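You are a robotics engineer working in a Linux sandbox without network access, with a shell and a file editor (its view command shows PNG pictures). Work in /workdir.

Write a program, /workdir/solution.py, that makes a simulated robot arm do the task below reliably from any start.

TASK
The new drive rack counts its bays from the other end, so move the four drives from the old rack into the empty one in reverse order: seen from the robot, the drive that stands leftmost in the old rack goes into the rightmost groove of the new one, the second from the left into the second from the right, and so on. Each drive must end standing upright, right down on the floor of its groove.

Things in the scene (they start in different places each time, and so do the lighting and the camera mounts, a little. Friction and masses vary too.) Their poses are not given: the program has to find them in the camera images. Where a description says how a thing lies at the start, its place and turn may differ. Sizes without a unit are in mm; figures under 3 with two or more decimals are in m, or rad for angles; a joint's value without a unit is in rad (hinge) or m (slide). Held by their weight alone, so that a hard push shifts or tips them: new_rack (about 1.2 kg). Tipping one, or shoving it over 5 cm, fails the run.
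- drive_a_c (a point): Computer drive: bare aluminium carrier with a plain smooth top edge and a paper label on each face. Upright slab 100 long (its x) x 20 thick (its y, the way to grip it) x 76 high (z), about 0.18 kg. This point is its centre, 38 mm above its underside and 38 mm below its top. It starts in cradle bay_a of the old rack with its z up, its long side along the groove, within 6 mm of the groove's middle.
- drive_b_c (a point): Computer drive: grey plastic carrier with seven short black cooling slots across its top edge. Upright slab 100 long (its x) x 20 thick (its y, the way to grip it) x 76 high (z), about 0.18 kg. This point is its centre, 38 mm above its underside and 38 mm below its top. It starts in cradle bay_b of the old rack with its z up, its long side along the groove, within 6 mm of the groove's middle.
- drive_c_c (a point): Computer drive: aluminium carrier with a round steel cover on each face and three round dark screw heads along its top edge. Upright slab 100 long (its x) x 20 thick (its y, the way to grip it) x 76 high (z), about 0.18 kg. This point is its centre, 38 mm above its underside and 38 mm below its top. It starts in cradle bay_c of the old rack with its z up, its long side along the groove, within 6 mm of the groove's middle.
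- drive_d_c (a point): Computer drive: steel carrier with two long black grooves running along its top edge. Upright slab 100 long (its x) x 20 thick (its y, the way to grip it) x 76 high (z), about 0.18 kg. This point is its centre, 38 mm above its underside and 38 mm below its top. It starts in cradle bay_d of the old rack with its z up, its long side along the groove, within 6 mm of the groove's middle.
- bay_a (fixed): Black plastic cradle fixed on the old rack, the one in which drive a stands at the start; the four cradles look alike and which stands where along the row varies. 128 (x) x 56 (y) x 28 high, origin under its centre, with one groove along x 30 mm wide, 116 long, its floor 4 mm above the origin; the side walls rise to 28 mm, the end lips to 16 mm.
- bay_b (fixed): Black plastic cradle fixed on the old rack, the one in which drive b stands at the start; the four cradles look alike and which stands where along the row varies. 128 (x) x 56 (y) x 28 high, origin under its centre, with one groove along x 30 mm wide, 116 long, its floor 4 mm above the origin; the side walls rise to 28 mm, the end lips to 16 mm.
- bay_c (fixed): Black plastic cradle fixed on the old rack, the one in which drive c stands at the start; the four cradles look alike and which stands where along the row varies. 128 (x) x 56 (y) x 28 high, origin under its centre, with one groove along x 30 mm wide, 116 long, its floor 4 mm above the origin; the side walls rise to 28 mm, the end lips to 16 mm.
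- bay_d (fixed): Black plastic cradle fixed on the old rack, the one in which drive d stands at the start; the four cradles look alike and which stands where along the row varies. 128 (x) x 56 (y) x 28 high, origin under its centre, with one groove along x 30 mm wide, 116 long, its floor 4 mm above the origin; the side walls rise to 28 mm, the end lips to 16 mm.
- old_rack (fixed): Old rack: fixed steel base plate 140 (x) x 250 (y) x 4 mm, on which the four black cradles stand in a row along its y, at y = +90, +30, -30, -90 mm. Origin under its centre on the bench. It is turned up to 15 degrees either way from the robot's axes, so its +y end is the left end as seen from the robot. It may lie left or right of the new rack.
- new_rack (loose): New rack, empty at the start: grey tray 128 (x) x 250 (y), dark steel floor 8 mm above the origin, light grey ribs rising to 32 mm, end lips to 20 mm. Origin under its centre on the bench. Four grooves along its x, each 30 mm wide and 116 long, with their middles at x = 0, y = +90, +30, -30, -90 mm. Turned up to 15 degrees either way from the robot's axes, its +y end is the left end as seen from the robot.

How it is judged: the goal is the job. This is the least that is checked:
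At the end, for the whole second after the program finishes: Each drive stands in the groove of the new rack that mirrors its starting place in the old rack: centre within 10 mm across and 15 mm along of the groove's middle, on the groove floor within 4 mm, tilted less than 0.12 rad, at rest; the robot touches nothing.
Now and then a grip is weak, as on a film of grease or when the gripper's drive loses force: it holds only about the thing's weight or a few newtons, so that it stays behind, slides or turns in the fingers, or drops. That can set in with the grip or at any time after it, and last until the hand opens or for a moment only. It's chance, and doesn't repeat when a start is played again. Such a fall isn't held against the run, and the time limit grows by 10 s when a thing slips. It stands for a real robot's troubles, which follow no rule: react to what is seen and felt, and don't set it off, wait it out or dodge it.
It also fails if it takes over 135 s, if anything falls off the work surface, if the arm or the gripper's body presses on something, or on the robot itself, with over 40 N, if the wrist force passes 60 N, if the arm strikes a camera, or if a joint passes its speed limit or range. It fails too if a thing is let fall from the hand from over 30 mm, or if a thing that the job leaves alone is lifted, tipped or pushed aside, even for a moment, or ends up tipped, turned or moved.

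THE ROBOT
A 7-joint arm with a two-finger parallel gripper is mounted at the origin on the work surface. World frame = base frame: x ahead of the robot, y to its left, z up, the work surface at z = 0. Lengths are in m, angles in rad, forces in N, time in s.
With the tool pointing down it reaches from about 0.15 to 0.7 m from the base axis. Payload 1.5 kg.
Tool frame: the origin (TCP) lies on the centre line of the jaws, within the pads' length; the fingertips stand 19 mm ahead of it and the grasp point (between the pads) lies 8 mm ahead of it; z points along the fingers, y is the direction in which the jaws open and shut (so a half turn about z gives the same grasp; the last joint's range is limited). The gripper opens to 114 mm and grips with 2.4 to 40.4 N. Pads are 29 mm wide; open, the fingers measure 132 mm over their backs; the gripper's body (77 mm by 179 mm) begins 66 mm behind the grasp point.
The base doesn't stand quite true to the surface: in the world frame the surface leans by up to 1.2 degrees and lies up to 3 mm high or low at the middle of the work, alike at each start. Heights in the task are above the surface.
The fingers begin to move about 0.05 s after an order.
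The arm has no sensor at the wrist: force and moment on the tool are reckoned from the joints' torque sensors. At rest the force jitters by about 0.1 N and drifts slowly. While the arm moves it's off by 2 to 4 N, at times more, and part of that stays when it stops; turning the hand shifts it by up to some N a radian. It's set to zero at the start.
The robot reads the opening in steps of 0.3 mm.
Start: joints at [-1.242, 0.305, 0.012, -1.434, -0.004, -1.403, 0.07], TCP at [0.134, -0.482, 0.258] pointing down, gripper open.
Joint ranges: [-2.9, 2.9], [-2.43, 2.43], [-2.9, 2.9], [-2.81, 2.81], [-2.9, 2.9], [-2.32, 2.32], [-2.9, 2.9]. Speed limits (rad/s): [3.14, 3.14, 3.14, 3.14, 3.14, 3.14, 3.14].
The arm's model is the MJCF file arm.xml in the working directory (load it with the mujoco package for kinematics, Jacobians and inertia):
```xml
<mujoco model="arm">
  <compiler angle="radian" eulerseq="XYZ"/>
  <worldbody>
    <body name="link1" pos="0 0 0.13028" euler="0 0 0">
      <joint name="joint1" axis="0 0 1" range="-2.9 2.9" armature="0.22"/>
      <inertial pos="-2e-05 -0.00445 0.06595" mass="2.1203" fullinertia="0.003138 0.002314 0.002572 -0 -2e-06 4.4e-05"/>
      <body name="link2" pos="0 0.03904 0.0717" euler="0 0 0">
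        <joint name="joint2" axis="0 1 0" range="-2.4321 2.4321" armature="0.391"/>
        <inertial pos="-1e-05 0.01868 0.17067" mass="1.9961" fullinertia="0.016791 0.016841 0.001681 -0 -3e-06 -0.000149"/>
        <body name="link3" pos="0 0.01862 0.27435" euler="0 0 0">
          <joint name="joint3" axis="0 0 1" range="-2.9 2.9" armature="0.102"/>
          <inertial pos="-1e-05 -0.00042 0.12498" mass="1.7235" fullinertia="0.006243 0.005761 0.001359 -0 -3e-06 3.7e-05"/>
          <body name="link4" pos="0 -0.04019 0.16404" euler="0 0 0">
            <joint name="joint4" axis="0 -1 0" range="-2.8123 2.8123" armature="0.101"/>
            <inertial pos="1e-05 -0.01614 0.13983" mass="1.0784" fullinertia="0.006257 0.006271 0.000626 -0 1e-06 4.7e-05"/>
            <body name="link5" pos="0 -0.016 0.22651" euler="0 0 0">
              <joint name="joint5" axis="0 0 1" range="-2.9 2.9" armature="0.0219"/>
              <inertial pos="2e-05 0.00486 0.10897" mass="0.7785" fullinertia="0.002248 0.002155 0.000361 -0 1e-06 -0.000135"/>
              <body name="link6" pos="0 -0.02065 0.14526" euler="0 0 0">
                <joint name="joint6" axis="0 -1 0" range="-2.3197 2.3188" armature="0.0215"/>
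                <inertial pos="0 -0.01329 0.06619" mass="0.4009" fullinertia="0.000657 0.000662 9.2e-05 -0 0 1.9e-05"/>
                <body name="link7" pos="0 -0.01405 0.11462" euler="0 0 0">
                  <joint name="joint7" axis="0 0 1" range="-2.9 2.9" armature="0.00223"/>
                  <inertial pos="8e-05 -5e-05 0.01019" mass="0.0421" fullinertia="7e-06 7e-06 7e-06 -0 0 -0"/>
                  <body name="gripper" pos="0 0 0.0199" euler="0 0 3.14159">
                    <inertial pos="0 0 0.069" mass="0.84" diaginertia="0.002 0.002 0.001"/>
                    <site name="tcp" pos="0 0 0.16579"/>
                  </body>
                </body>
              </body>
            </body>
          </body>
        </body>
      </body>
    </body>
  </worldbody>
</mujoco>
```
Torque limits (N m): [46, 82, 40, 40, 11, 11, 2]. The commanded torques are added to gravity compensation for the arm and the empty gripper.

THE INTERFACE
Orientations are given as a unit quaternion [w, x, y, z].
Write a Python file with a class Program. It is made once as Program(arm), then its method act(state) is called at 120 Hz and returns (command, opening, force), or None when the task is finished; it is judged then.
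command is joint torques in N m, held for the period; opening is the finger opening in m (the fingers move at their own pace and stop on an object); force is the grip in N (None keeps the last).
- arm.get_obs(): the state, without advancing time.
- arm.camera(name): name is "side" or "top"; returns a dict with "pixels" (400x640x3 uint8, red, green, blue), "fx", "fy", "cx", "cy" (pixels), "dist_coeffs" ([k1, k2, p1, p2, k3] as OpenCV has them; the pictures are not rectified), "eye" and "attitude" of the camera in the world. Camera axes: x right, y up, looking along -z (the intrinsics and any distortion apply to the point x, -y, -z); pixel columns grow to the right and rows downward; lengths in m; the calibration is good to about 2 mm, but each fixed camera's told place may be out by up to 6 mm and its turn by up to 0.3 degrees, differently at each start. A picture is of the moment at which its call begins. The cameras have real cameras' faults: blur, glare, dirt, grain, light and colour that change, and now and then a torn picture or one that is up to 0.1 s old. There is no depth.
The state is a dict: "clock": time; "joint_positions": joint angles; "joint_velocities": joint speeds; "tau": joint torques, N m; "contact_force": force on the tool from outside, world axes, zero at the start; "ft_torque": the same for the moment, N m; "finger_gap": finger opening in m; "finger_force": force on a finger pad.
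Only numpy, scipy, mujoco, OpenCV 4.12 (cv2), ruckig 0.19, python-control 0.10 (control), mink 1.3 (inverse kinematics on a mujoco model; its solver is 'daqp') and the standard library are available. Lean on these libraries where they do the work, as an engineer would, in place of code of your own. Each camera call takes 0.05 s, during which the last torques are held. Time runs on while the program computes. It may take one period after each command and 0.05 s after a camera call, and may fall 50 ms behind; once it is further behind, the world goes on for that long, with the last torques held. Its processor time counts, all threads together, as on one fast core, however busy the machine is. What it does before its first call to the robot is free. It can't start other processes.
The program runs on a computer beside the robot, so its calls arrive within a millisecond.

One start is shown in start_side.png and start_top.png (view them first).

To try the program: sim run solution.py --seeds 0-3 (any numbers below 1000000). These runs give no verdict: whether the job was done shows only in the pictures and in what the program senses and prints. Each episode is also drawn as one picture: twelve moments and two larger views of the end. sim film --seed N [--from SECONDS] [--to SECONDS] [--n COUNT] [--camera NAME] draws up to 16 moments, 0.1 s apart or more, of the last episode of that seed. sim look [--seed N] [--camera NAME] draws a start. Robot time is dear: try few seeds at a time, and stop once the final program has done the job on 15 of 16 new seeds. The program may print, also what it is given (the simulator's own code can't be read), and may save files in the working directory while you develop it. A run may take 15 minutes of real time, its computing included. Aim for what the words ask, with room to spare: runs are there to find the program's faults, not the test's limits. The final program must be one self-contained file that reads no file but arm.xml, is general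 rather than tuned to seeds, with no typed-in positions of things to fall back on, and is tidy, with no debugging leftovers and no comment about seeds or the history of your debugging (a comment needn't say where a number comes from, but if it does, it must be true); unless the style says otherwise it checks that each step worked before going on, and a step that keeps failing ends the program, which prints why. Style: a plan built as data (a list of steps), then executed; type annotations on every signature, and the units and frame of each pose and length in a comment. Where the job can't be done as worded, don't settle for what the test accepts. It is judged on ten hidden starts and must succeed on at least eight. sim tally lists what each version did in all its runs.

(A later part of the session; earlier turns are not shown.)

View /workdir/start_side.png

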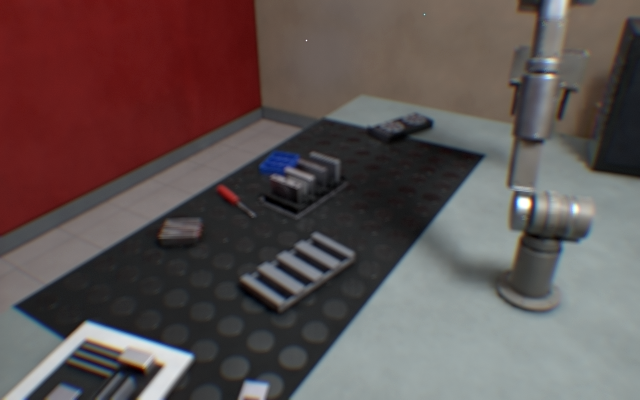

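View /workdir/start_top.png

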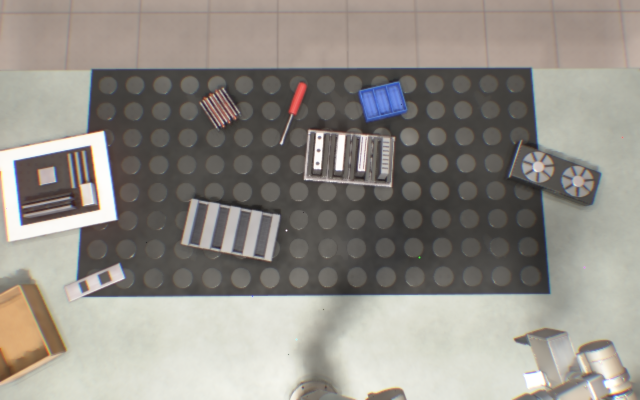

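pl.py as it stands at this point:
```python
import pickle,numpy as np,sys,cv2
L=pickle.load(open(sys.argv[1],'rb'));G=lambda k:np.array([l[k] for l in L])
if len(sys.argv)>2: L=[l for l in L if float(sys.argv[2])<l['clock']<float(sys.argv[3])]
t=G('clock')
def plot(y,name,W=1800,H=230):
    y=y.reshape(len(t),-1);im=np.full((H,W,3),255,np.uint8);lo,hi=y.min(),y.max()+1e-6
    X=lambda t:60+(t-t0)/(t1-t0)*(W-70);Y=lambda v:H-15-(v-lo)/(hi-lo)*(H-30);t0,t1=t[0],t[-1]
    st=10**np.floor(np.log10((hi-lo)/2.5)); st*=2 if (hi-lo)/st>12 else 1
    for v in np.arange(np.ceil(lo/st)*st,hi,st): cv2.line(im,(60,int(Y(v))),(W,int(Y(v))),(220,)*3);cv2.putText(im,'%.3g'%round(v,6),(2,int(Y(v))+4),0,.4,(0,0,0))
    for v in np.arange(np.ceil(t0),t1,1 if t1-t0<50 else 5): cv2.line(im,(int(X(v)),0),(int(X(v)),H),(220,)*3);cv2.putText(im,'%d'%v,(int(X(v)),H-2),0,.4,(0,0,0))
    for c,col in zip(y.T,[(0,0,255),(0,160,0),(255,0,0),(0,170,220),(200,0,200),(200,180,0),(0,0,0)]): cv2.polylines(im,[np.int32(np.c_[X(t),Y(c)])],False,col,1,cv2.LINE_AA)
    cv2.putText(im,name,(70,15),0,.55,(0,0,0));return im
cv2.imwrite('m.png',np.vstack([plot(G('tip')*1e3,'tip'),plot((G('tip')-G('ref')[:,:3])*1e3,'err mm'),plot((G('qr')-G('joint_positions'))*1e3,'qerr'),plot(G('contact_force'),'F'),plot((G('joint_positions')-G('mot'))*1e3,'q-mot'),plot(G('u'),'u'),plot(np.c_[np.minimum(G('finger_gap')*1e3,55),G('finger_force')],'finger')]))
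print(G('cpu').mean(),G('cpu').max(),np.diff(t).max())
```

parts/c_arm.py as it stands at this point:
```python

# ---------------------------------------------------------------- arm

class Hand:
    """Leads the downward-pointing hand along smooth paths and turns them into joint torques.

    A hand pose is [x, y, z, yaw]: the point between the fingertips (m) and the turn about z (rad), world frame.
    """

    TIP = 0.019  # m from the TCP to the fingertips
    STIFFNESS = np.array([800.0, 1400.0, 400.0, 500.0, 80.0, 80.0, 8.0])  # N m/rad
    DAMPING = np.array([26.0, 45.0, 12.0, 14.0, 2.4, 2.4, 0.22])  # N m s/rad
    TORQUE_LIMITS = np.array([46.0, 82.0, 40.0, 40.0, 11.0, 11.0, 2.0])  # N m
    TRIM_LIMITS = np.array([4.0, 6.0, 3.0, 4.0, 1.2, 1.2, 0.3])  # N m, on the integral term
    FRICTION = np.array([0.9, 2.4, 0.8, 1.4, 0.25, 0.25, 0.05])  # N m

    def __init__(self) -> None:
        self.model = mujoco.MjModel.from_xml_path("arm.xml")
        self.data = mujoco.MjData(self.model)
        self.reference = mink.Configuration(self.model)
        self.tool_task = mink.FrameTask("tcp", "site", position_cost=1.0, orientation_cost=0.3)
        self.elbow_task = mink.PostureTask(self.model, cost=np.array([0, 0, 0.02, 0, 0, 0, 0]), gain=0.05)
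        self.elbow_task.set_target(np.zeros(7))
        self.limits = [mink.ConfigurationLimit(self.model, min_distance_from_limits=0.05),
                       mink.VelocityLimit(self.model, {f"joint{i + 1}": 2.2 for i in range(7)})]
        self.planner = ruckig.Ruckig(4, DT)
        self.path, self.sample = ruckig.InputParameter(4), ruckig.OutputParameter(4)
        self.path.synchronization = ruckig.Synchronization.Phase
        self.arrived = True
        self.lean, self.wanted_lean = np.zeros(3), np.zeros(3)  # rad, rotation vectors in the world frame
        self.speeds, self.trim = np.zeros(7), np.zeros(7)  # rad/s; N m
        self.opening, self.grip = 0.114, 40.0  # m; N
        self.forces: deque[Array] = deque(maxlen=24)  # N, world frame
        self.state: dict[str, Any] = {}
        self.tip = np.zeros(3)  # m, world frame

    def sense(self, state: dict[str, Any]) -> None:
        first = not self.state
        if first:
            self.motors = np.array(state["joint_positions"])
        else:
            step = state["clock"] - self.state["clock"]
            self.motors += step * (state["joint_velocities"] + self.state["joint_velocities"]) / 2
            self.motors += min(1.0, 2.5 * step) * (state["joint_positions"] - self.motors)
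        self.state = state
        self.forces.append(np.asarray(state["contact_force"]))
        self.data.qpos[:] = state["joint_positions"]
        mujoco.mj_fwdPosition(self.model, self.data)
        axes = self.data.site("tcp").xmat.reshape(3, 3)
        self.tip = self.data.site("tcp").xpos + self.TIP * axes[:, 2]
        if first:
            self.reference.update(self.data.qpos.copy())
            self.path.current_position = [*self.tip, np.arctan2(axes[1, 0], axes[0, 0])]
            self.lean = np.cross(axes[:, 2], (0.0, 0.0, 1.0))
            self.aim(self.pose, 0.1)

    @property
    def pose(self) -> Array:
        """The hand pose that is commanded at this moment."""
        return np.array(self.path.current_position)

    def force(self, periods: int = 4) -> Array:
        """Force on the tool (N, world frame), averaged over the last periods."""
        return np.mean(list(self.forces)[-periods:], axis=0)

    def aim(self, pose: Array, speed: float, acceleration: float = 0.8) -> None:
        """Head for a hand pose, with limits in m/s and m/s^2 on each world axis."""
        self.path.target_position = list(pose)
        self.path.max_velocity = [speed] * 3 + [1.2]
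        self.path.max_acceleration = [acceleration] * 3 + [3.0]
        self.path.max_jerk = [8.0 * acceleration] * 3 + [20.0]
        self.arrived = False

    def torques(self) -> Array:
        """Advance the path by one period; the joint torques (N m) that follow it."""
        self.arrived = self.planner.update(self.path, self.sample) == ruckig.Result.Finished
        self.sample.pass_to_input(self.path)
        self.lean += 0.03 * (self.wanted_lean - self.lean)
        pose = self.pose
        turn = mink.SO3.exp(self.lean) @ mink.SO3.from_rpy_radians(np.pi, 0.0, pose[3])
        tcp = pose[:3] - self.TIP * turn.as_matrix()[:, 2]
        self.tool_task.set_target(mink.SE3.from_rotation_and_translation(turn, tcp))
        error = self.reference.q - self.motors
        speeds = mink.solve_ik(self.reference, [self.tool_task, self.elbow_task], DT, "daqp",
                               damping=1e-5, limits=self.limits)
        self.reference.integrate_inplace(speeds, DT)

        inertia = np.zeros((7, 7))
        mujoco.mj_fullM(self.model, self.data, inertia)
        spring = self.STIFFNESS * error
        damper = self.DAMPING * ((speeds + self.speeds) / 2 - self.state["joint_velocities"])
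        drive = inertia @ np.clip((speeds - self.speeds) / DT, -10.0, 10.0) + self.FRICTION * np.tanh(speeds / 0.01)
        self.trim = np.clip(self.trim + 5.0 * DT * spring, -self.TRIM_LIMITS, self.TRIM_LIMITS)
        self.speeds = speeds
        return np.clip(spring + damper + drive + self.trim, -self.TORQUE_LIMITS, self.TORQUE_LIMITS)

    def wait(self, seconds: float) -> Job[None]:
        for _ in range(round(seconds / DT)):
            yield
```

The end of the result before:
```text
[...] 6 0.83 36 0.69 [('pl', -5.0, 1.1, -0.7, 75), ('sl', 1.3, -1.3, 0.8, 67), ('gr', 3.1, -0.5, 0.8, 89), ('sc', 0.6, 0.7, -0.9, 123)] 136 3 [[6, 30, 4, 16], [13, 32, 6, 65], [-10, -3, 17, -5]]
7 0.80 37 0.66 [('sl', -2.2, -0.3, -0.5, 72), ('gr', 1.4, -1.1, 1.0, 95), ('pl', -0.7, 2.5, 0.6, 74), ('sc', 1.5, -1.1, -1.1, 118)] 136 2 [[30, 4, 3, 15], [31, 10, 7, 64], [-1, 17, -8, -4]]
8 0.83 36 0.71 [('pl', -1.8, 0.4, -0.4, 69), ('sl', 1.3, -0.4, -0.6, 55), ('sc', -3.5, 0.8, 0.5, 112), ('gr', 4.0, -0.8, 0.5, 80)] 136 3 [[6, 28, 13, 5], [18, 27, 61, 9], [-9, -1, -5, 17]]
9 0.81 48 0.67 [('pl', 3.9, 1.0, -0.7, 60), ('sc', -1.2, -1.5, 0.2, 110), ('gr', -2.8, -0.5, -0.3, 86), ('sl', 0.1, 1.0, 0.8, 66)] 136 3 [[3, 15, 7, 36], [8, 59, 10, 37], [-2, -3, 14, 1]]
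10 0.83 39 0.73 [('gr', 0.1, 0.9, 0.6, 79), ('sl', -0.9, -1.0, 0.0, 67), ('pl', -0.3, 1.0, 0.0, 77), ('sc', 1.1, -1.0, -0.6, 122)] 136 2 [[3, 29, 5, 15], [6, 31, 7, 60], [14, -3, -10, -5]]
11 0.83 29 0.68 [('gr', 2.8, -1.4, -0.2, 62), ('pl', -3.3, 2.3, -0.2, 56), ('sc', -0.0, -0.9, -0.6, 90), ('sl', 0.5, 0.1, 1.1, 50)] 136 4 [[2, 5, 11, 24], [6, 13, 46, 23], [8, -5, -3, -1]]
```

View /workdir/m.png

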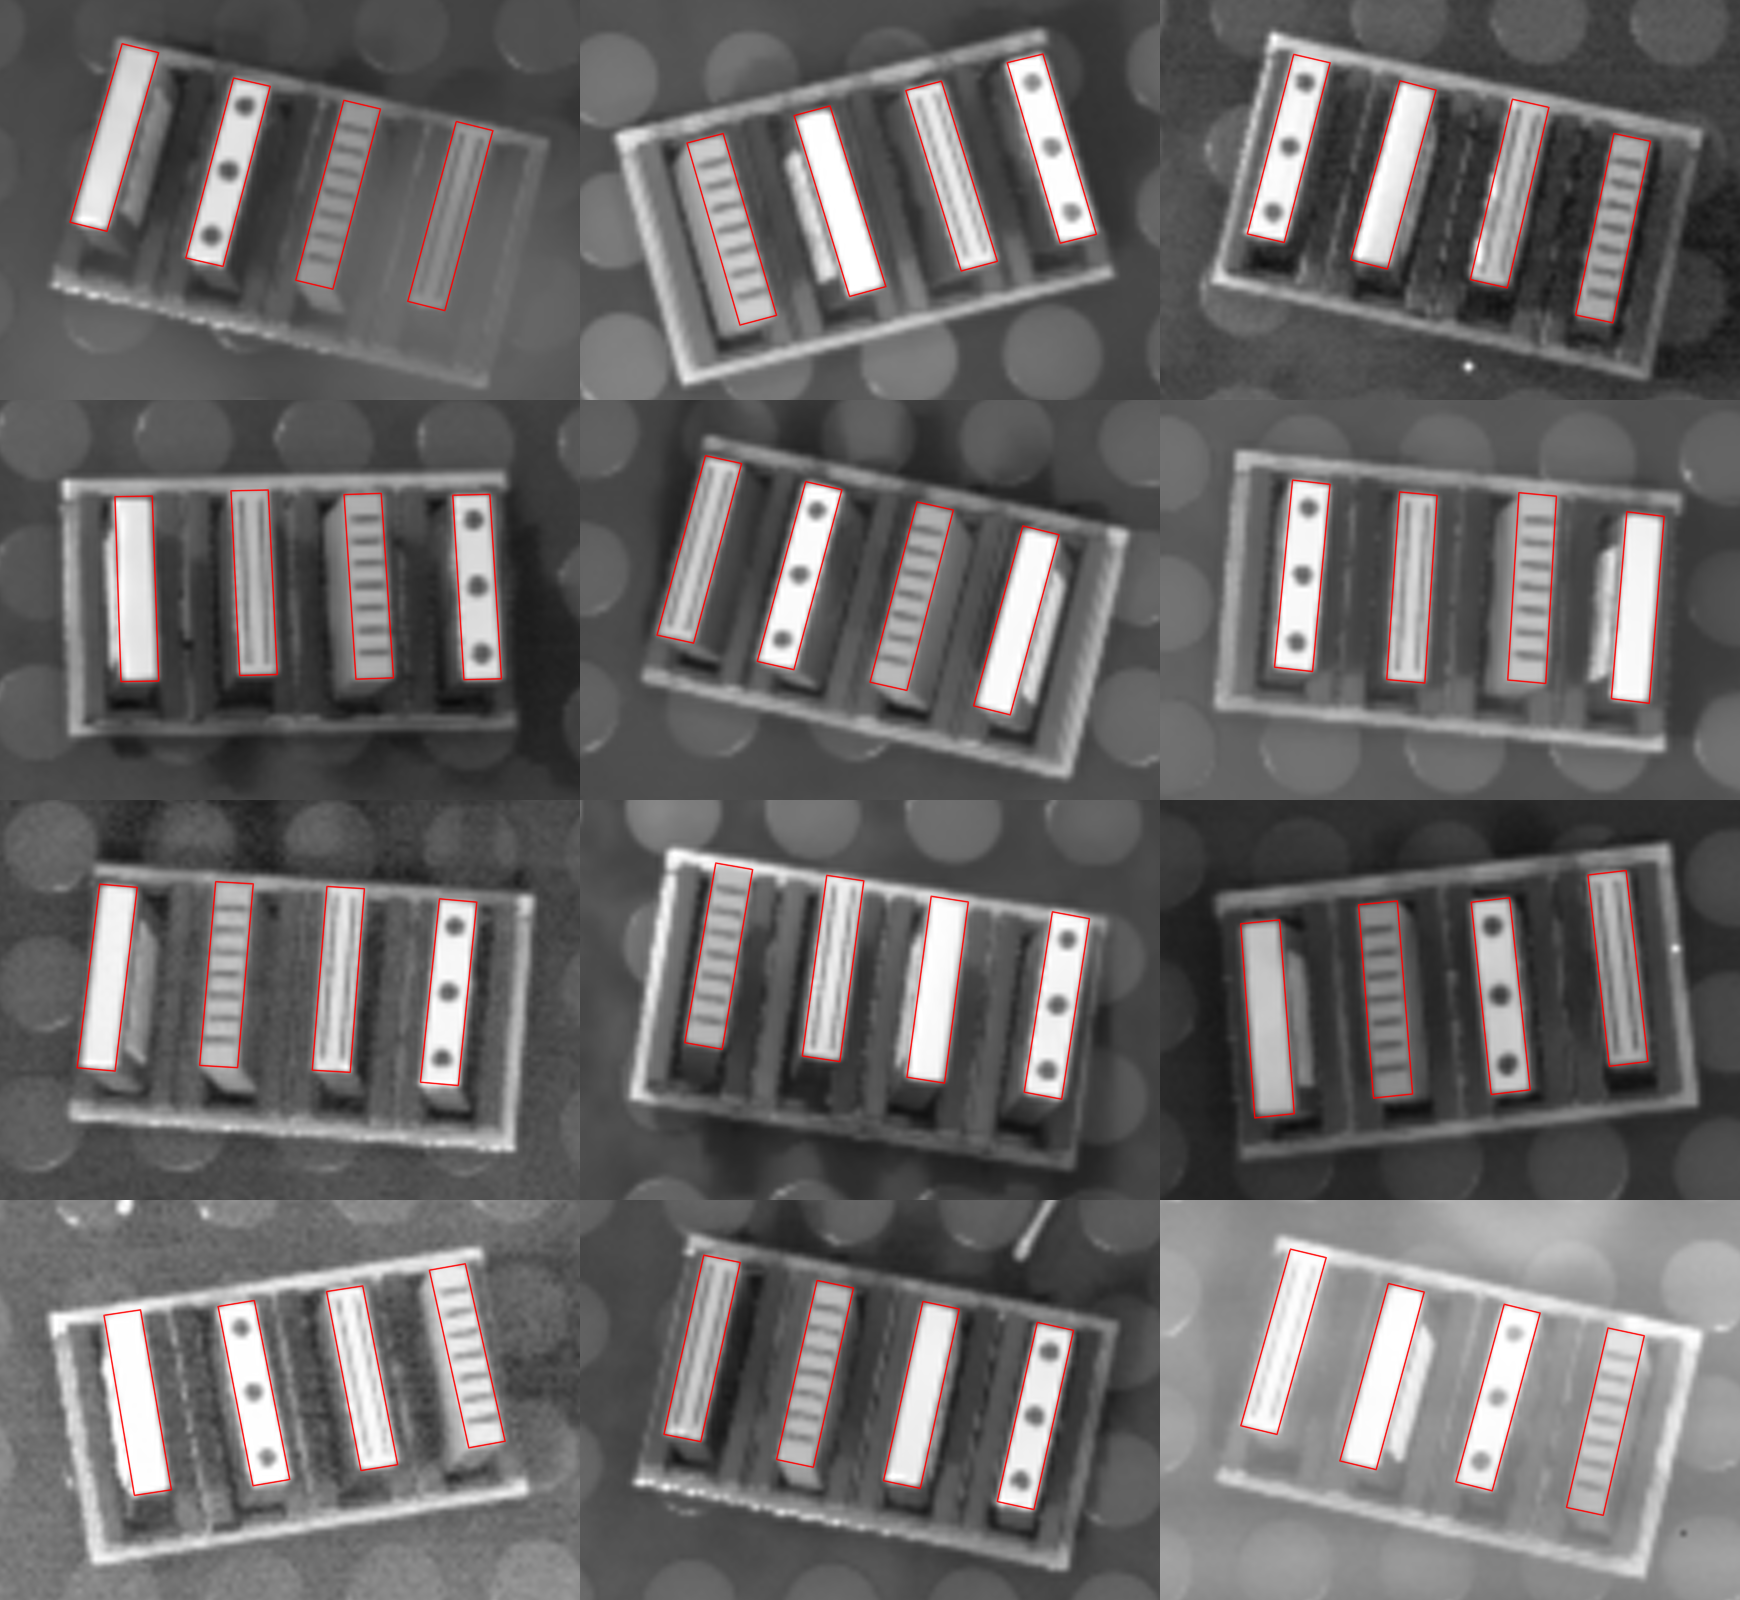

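```bash
cd /workdir; python - <<'E'
s=open('parts/c_arm.py').read()
s=s.replace("FRICTION = np.array([0.9, 2.4, 0.8, 1.4, 0.25, 0.25, 0.05])  # N m","""FRICTION = np.array([0.95, 3.2, 0.8, 1.55, 0.25, 0.25, 0.05])  # N m
    DRAG = np.array([1.15, 2.4, 1.5, 1.55, 0.9, 0.9, 0.18])  # N m s/rad
    SPEED_SCALE = np.array([1.02, 1.016, 1.03, 1.027, 1.09, 1.09, 1.2])  # true joint speed over the reported one""")
a=s.index("        first = not self.state");b=s.index("        self.state = state")
s=s[:a]+'''        """Take in the robot's state.

        The gears have play, and the joint angles are read behind it. Stiff feedback on them would hunt, so it
        acts on the summed motor speeds instead, which are drawn only slowly towards the joint angles.
        """
        first = not self.state
        speeds = self.SPEED_SCALE * state["joint_velocities"]
        if first:
            self.motor_angles = np.array(state["joint_positions"])
        else:
            step = state["clock"] - self.state["clock"]
            self.motor_angles += step * (speeds + self.motor_speeds) / 2
            self.motor_angles += min(1.0, 3.0 * step) * (state["joint_positions"] - self.motor_angles)
        self.motor_speeds = speeds
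'''+s[b:]
s=s.replace("self.motors","self.motor_angles").replace('/ 2 - self.state["joint_velocities"])','/ 2 - self.motor_speeds)')
s=s.replace("        self.opening, self.grip","        self.motor_angles, self.motor_speeds = np.zeros(7), np.zeros(7)  # rad; rad/s\n        self.opening, self.grip")
s=s.replace(" + self.FRICTION * np.tanh(speeds / 0.01)","\n        drive += self.FRICTION * np.tanh(speeds / 0.01) + self.DRAG * speeds")
s=s.replace("maxlen=24","maxlen=60")
s+='''
    def move(self, pose: Array, speed: float, until: Callable[[], bool] | None = None,
             acceleration: float = 0.8, blend: float = 0.0) -> Job[bool]:
        """Go to a hand pose, or to within `blend` (m) of it. True if `until` came true and stopped the hand."""
        self.aim(pose, speed, acceleration)
        yield
        while not self.arrived and np.linalg.norm(self.pose[:3] - pose[:3]) >= blend:
            if until is not None and until():
                self.brake()
                return True
            yield
        return False

    def brake(self) -> None:
        """Head for the nearest pose at which the hand can come to rest."""
        velocity = np.array(self.path.current_velocity)
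        speed = max(float(np.abs(velocity[:3]).max()), 0.01)  # m/s
        self.aim(self.pose + velocity * np.sqrt(speed / 32.0), speed, 4.0)

    def touch(self, pose: Array, speed: float = 0.015) -> Job[Array]:
        """Creep towards a hand pose until a pad touches something: where the fingertips then are (m, world frame)."""
        if not (yield from self.move(pose, speed, lambda: self.state["finger_force"] > 0.2)):
            raise StepFailed(f"felt nothing on the way to {pose[:3].round(3)}")
        return self.tip

    def fingers(self, opening: float) -> Job[None]:
        """Order an opening (m) and wait until the fingers have stopped."""
        self.opening = opening
        gaps: deque[float] = deque(maxlen=10)
        yield from self.wait(0.1)
        for _ in range(round(2.0 / DT)):
            gaps.append(self.state["finger_gap"])
            if len(gaps) == gaps.maxlen and np.ptp(gaps) < 0.0004:
                return
            yield

'''
s=s.replace("            yield\n\n\n    def move","            yield\n\n    def move")
open('parts/c_arm.py','w').write(s)
E
cat > parts/d_task.py <<'E'

# ---------------------------------------------------------------- task

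GRIP_HEIGHT = 0.029  # m, fingertips above the underside of a held drive
GRIP_OPENING = 0.046  # m, leaves room on both sides of each finger between neighbouring drives
CLEAR_HEIGHT = 0.105  # m above the bench: empty fingertips pass over standing drives
CARRY_HEIGHT = 0.026  # m above the bench: the underside of a carried drive passes over the lips
FRONT = 0.130  # m from a groove's middle to where a drive stands free in front of it
FAST, CARRY, SLIDE = 0.40, 0.25, 0.12  # m/s: empty hand; with a drive in the open; with a drive along a groove


@dataclass
class Drive:
    kind: str
    pose: Pose
    contrast: float
    placed: bool = False


class Cell:
    def __init__(self, arm, hand):
        self.arm, self.hand, self.bench = arm, hand, Bench()
        self.shift = np.zeros(2)

    def at(self, place, height):
        return np.append(self.bench.point(place.xy, height), place.yaw)

    def look(self):
        greys = []
        for _ in range(5):
            shot = self.arm.camera("top")
            greys.append(cv2.cvtColor(shot["pixels"], cv2.COLOR_RGB2GRAY))
            yield from self.hand.wait(0.025)
        strips = []
        for strip in np.array_split(np.array(greys), 10, axis=1):
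            strips.append(np.median(strip, axis=0))
            yield
        return View(shot, np.vstack(strips), self.bench, self.shift)

    def survey(self):
        view = yield from self.look()
        top = FLOOR + DRIVE_HEIGHT
        rack, match = yield from view.find_bars(RIBS, RACK_HALF_X, RIB_TOP)
        self.new, _ = yield from view.fit(rack, rib_pattern(), RIB_TOP, (0.008, 0.008, 0.05))
        row, match = yield from view.find_bars([(y, DRIVE_THICKNESS / 2) for y in GROOVE_Y], DRIVE_LENGTH / 2, top)
        poses, scores = [], np.zeros((4, 4))
        for i, y in enumerate(GROOVE_Y):
            pose, _ = yield from view.fit(row.moved(0.0, y), SIDES, top, (0.0, 0.008, 0.05))
            poses.append(pose)
            for k, pattern in enumerate(MARKS.values()):
                _, scores[i, k] = yield from view.scan(pose, pattern, top, (0.018, 0.002, 0.0), 0.001)
        self.drives = []
        for pose, k in zip(poses, linear_sum_assignment(scores, maximize=True)[1]):
            kind = list(DRIVE_PATTERNS)[k]
            self.drives.append(Drive(kind, *(yield from view.fit(pose, DRIVE_PATTERNS[kind], top, (0.018, 0.004, 0.0)))))
        self.old = Pose(*np.mean([(d.pose.x, d.pose.y, d.pose.yaw) for d in self.drives], axis=0))

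    def calibrate(self):
        h = self.hand
        h.opening = 0.048
        a, b = self.old.moved(-0.11), self.new.moved(-0.11)
        c = Pose(min(a.x, b.x) - 0.08, (a.y + b.y) / 2, 0.0)
        for p in (a, c):
            yield from h.move(self.at(p, CLEAR_HEIGHT), FAST, blend=0.02)
            yield from h.move(self.at(p, 0.014), FAST)
            self.bench.add((yield from h.touch(self.at(p, -0.02))))
            yield from h.move(self.at(p, CLEAR_HEIGHT), FAST, blend=0.02)
        p = self.new.moved(-0.025)
        yield from h.move(self.at(p, CLEAR_HEIGHT), FAST, blend=0.02)
        yield from h.move(self.at(p, 0.045), FAST)
        t = yield from h.touch(self.at(p, -0.01), 0.02)
        self.bench.add(t - (0, 0, FLOOR))
        print('pts', np.round(self.bench.points, 4).tolist(), self.bench.slope)
        h.wanted_lean = self.bench.lean()
        yield from h.move(self.at(p, 0.013), SLIDE)
        yield from h.wait(0.4)
        l = yield from h.touch(self.at(p.moved(0, 0.025), 0.013))
        r = yield from h.touch(self.at(p.moved(0, -0.025), 0.013))
        l, r = self.new.local(l[:2])[1], self.new.local(r[:2])[1]
        p = p.moved(0, (l + r) / 2)
        yield from h.move(self.at(p, 0.013), SLIDE)
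        n = self.new.local((yield from h.touch(self.at(p.moved(-0.04), 0.013)))[:2])[0]
        yield from h.move(self.at(p.moved(.05), 0.013), SLIDE)
        f = self.new.local((yield from h.touch(self.at(p.moved(0.09), 0.013)))[:2])[0]
        print('l r n f', np.round([l, r, n, f, l - r, f - n], 4), h.state['finger_gap'])
        self.shift = self.new.axes @ ((n + f) / 2, (l + r) / 2)
        felt = self.new.moved((n + f) / 2, (l + r) / 2)
        yield from h.move(self.at(p.moved(.05), 0.013), SLIDE)
        yield from h.move(self.at(p.moved(.05), CLEAR_HEIGHT), FAST)
        yield from self.stand_back(self.new)
        yield from self.survey()
        self.shift = self.shift + felt.xy - self.new.xy
        yield from self.survey()
        print('shift', self.shift, felt.xy - self.new.xy, h.state['clock'])

    def stand_back(self, *places):
        yield from self.hand.move(self.at(Pose(0.25, self.hand.pose[1]*.5, 0.0), CLEAR_HEIGHT + 0.02), FAST)

    def lower(self, place, floor):
        h = self.hand
        yield from h.wait(0.1)
        base = h.force(30)[2]
        hit = yield from h.move(self.at(place, floor + GRIP_HEIGHT - 0.005), 0.03, lambda: h.force(3)[2] - base > 6)
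        print('  lower', hit, round(1e3 * (self.bench.height(h.tip) - floor - GRIP_HEIGHT), 1), round(h.state['clock'], 1))

    def transfer(self, i):
        h = self.hand
        d = self.drives[i]
        g = self.new.moved(0, -GROOVE_Y[i])
        h.opening = GRIP_OPENING
        yield from h.move(self.at(d.pose, CLEAR_HEIGHT), FAST)
        yield from h.move(self.at(d.pose, FLOOR + GRIP_HEIGHT), SLIDE)
        yield from h.fingers(0.0)
        print('grip', d.kind, round(h.state['clock'], 1), h.state['finger_gap'], h.state['finger_force'])
        yield from h.move(self.at(d.pose, CARRY_HEIGHT + GRIP_HEIGHT), SLIDE)
        a, b = self.old.moved(-FRONT, GROOVE_Y[i]), g.moved(-FRONT)
        x = min(r.moved(-FRONT, y).x for r in (self.old, self.new) for y in (-.125, .125))
        for p, v in ((a.moved(x - a.x), SLIDE), (b.moved(x - b.x), CARRY), (b, SLIDE)):
            yield from h.move(self.at(p, CARRY_HEIGHT + GRIP_HEIGHT), v)
        yield from self.lower(b, 0.0)
        yield from h.move(self.at(b, CARRY_HEIGHT + GRIP_HEIGHT), SLIDE)
        yield from h.move(self.at(g, CARRY_HEIGHT + GRIP_HEIGHT), SLIDE)
        yield from self.lower(g, FLOOR)
        yield from h.fingers(GRIP_OPENING)
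        yield from h.move(self.at(g, CLEAR_HEIGHT), CARRY)
        yield from self.stand_back()
        view = yield from self.look()
        p, c = yield from view.fit(g, DRIVE_PATTERNS[d.kind], FLOOR + DRIVE_HEIGHT, (0.014, 0.006, 0.04))
        n, _ = yield from view.fit(self.new, rib_pattern(), RIB_TOP, (0.008, 0.008, 0.05))
        print('  placed', (1e3 * g.local(p.xy)).round(1), round(p.yaw - g.yaw, 3), round(c), round(d.contrast), 'rack', (1e3 * self.new.local(n.xy)).round(1))

    def run(self):
        yield from self.survey()
        yield from self.calibrate()
        for i in range(4):
            yield from self.transfer(i)


class Program:
    def __init__(self, arm: Any) -> None:
        self.hand = Hand()
        self.cell = Cell(arm, self.hand)
        self.job = self.cell.run()

    def act(self, state):
        self.hand.sense(state)
        try:
            next(self.job)
        except StopIteration:
            return None
        except StepFailed as e:
            print(e)
            return None
        return self.hand.torques(), self.hand.opening, self.hand.grip
E
cat > parts/log.py <<'E'

import pickle as _pk
_P=Program
_views=[]
_vi=View.__init__
def _vinit(s,shot,grey,*a):
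    _vi(s,shot,grey,*a); _views.append(({k:v for k,v in shot.items() if k!='pixels'},grey.astype(np.uint8),s.eye.copy(),list(s.bench.points)))
View.__init__=_vinit
class Program(_P):
    log=[]
    def act(s,st):
        h=s.hand
        p=h.pose if h.state else None; qr=h.reference.q.copy()
        r=_P.act(s,st)
        if r is None:
            k=int(abs(_views[0][0]['eye'][0])*1e7); print('LOG',k)
            _pk.dump(s.log,open(f'log_{k}.pkl','wb')); _pk.dump(_views,open(f'views_{k}.pkl','wb')); return None
        if p is not None: s.log.append(dict(st,u=r[0],mot=h.motor_angles.copy(),tip=h.tip,ref=p,qr=qr,op=r[1]))
        return r
E
cat > go.sh <<'E'
cat parts/[a-d]_*.py > solution.py; cat solution.py parts/log.py $2 > t.py
sim run t.py --seeds $1 | tee p.log
python - <<'P'
import re,os
for blk in re.split(r'(?m)^(?=seed \d+:)',open('p.log').read()):
    m=re.match(r'seed (\d+):.*?LOG (\d+)',blk,re.S)
    if m:
        for n in('log','views'):
            if os.path.exists(f'{n}_{m[2]}.pkl'): os.rename(f'{n}_{m[2]}.pkl',f'data/{n}{m[1]}.pkl')
P
E
bash go.sh 1; python pl.py data/log1.pkl 0 45
```

View /workdir/m.png

```text
seed 1: ran (84.63 s, 0.46 s of it while the program computed)
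  peaks (forces smoothed over 0.04 s; joint_speed as a share of its limit): {'wrist_N': 13.05, 'joint_speed': 0.64}
  printed:
    pts [[0.3906, -0.2739, 0.0036], [0.3108, 0.0352, -0.0028], [0.4927, 0.3404, -0.0084]] [ 0.00270751 -0.0199699 ]
    l r n f [ 0.0013  0.0013 -0.0251  0.0247 -0.      0.0498] 0.048059000000000004
    shift [-0.00129912 -0.0009051 ] [-3.39545508e-05  3.13024053e-04] 20.2833
    grip slotted 23.0 0.019789 39.63802635669708
      lower True 0.8 28.8
      lower False -4.6 31.7
      placed [-4.4  7.2] 0.0 67 58 rack [10.1 -9.5]
    grip plain 37.7 0.020046 39.43647712469101
      lower True 0.8 44.1
      lower False -4.5 47.0
      placed [-6.4  7.6] 0.0 72 82 rack [10.  -7.1]
    grip grooved 53.3 0.019789 39.68349929898977
      lower True 0.8 60.3
      lower False -4.6 63.2
      placed [-6.1  7.4] -0.02 76 87 rack [-9.2 -7.2]
    grip screwed 69.7 0.019789 39.59320329129696
      lower True 1.1 77.3
      lower True 12.8 79.7
      placed [-10.   -0.4] 0.04 46 116 rack [-9.2 -9.2]
    LOG 2993521
seed 1 drawn, picture: /workdir/pics/film_17_1.png
1 run
Traceback (most recent call last):
  File "/workdir/pl.py", line 14, in <module>
    print(G('cpu').mean(),G('cpu').max(),np.diff(t).max())
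          ~^^^^^^^
  File "/workdir/pl.py", line 2, in <lambda>
    L=pickle.load(open(sys.argv[1],'rb'));G=lambda k:np.array([l[k] for l in L])
                                                               ~^^^
KeyError: 'cpu'
```

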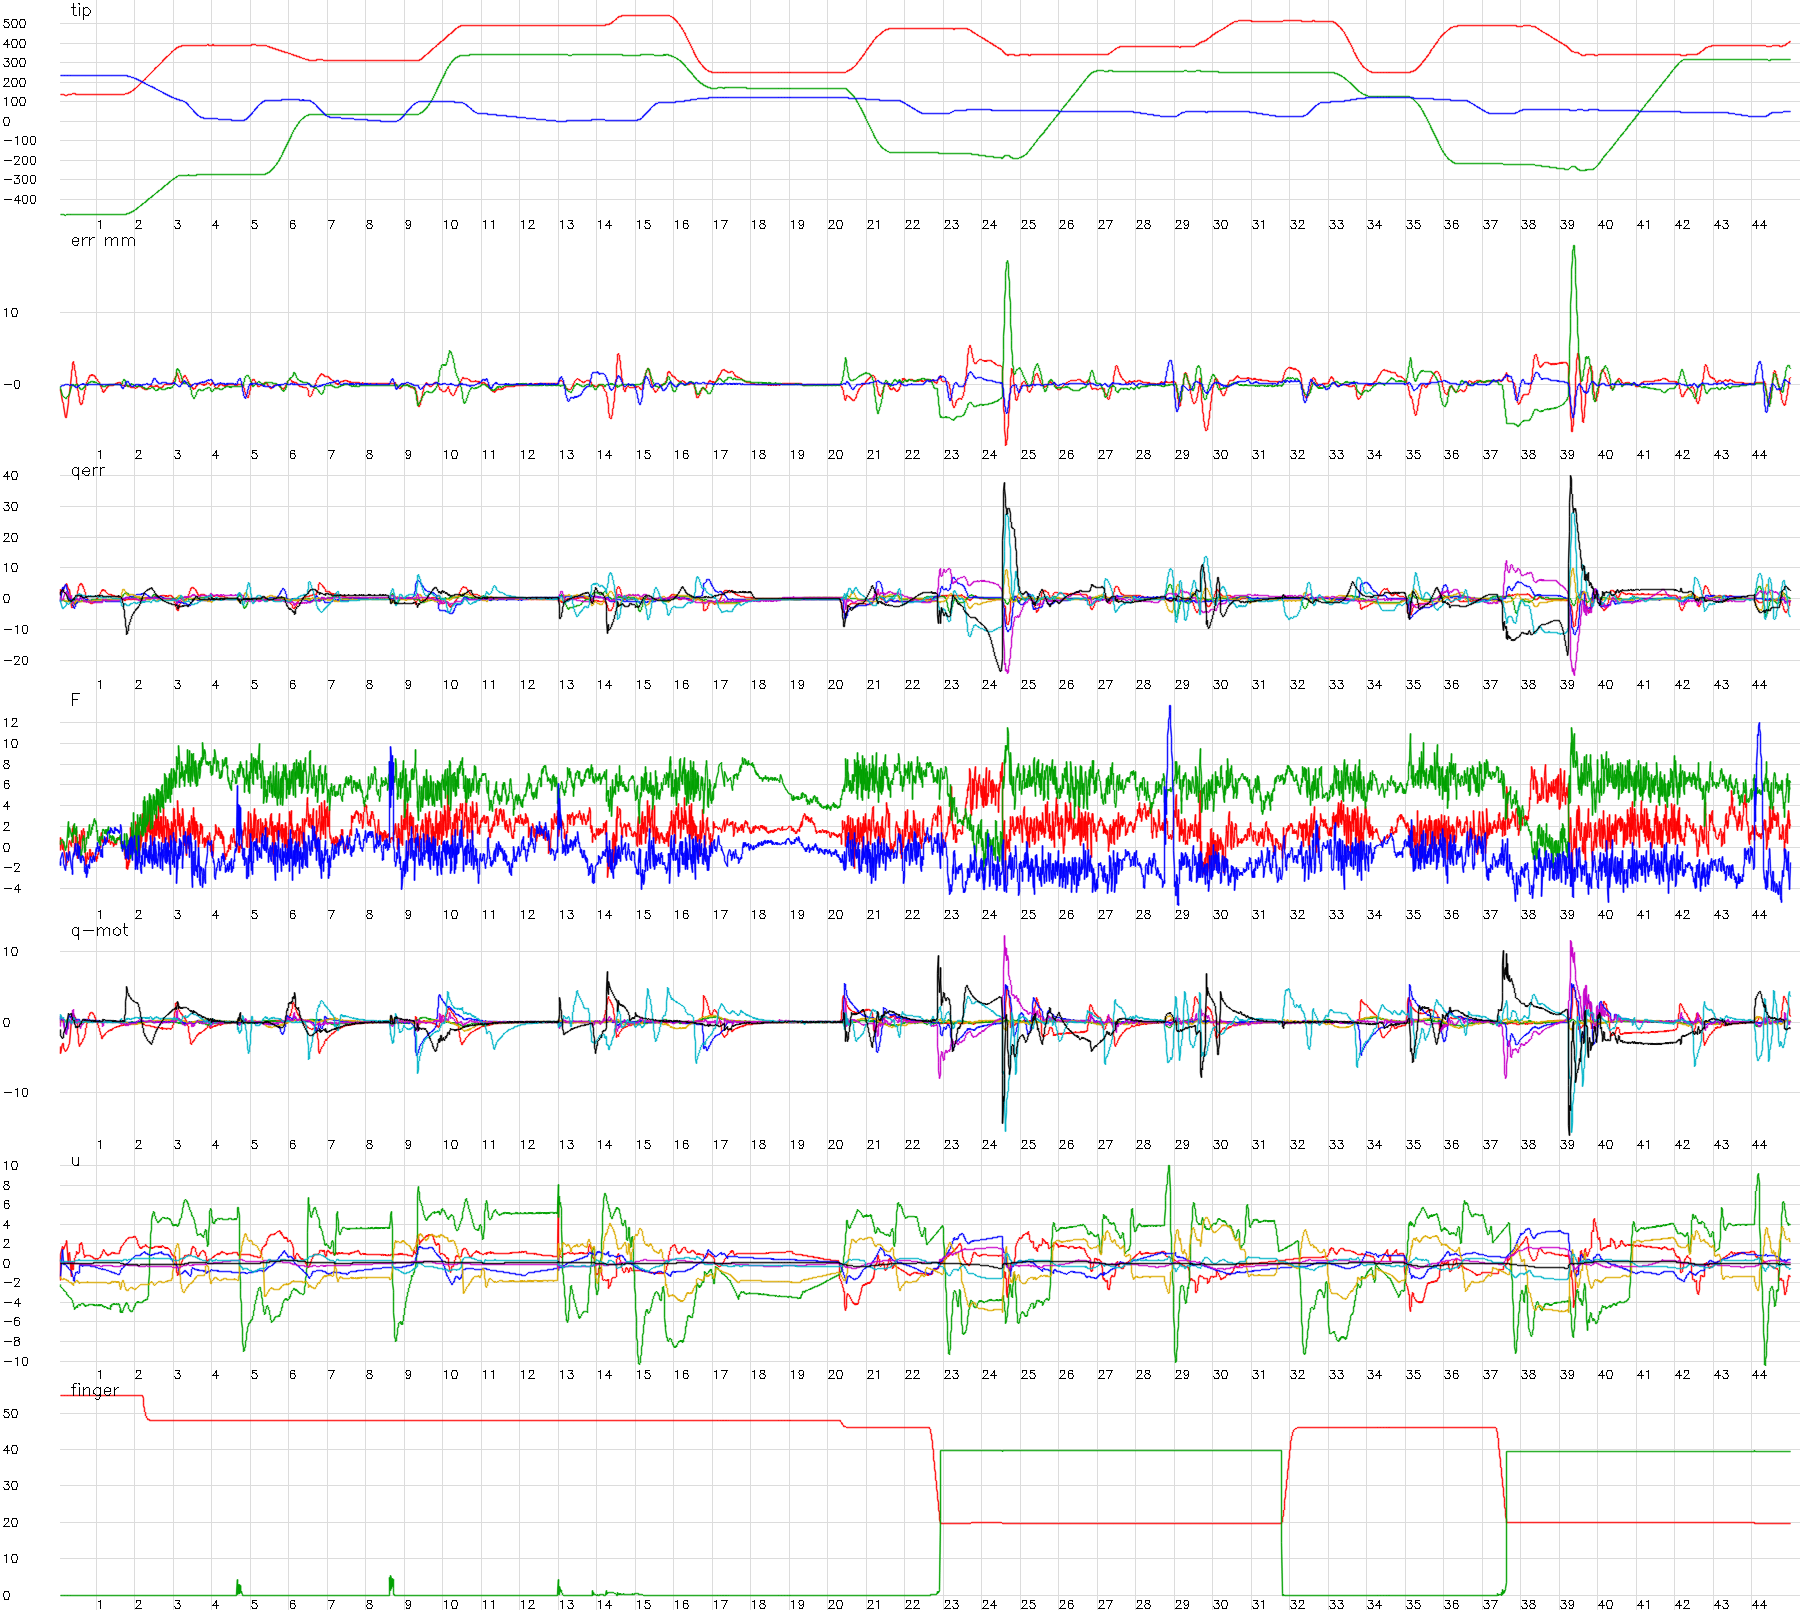

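View /workdir/pics/film_17_1.png

```bash
cd /workdir; sed -i '$d' pl.py; python pl.py data/log1.pkl 26 33
```

View /workdir/m.png

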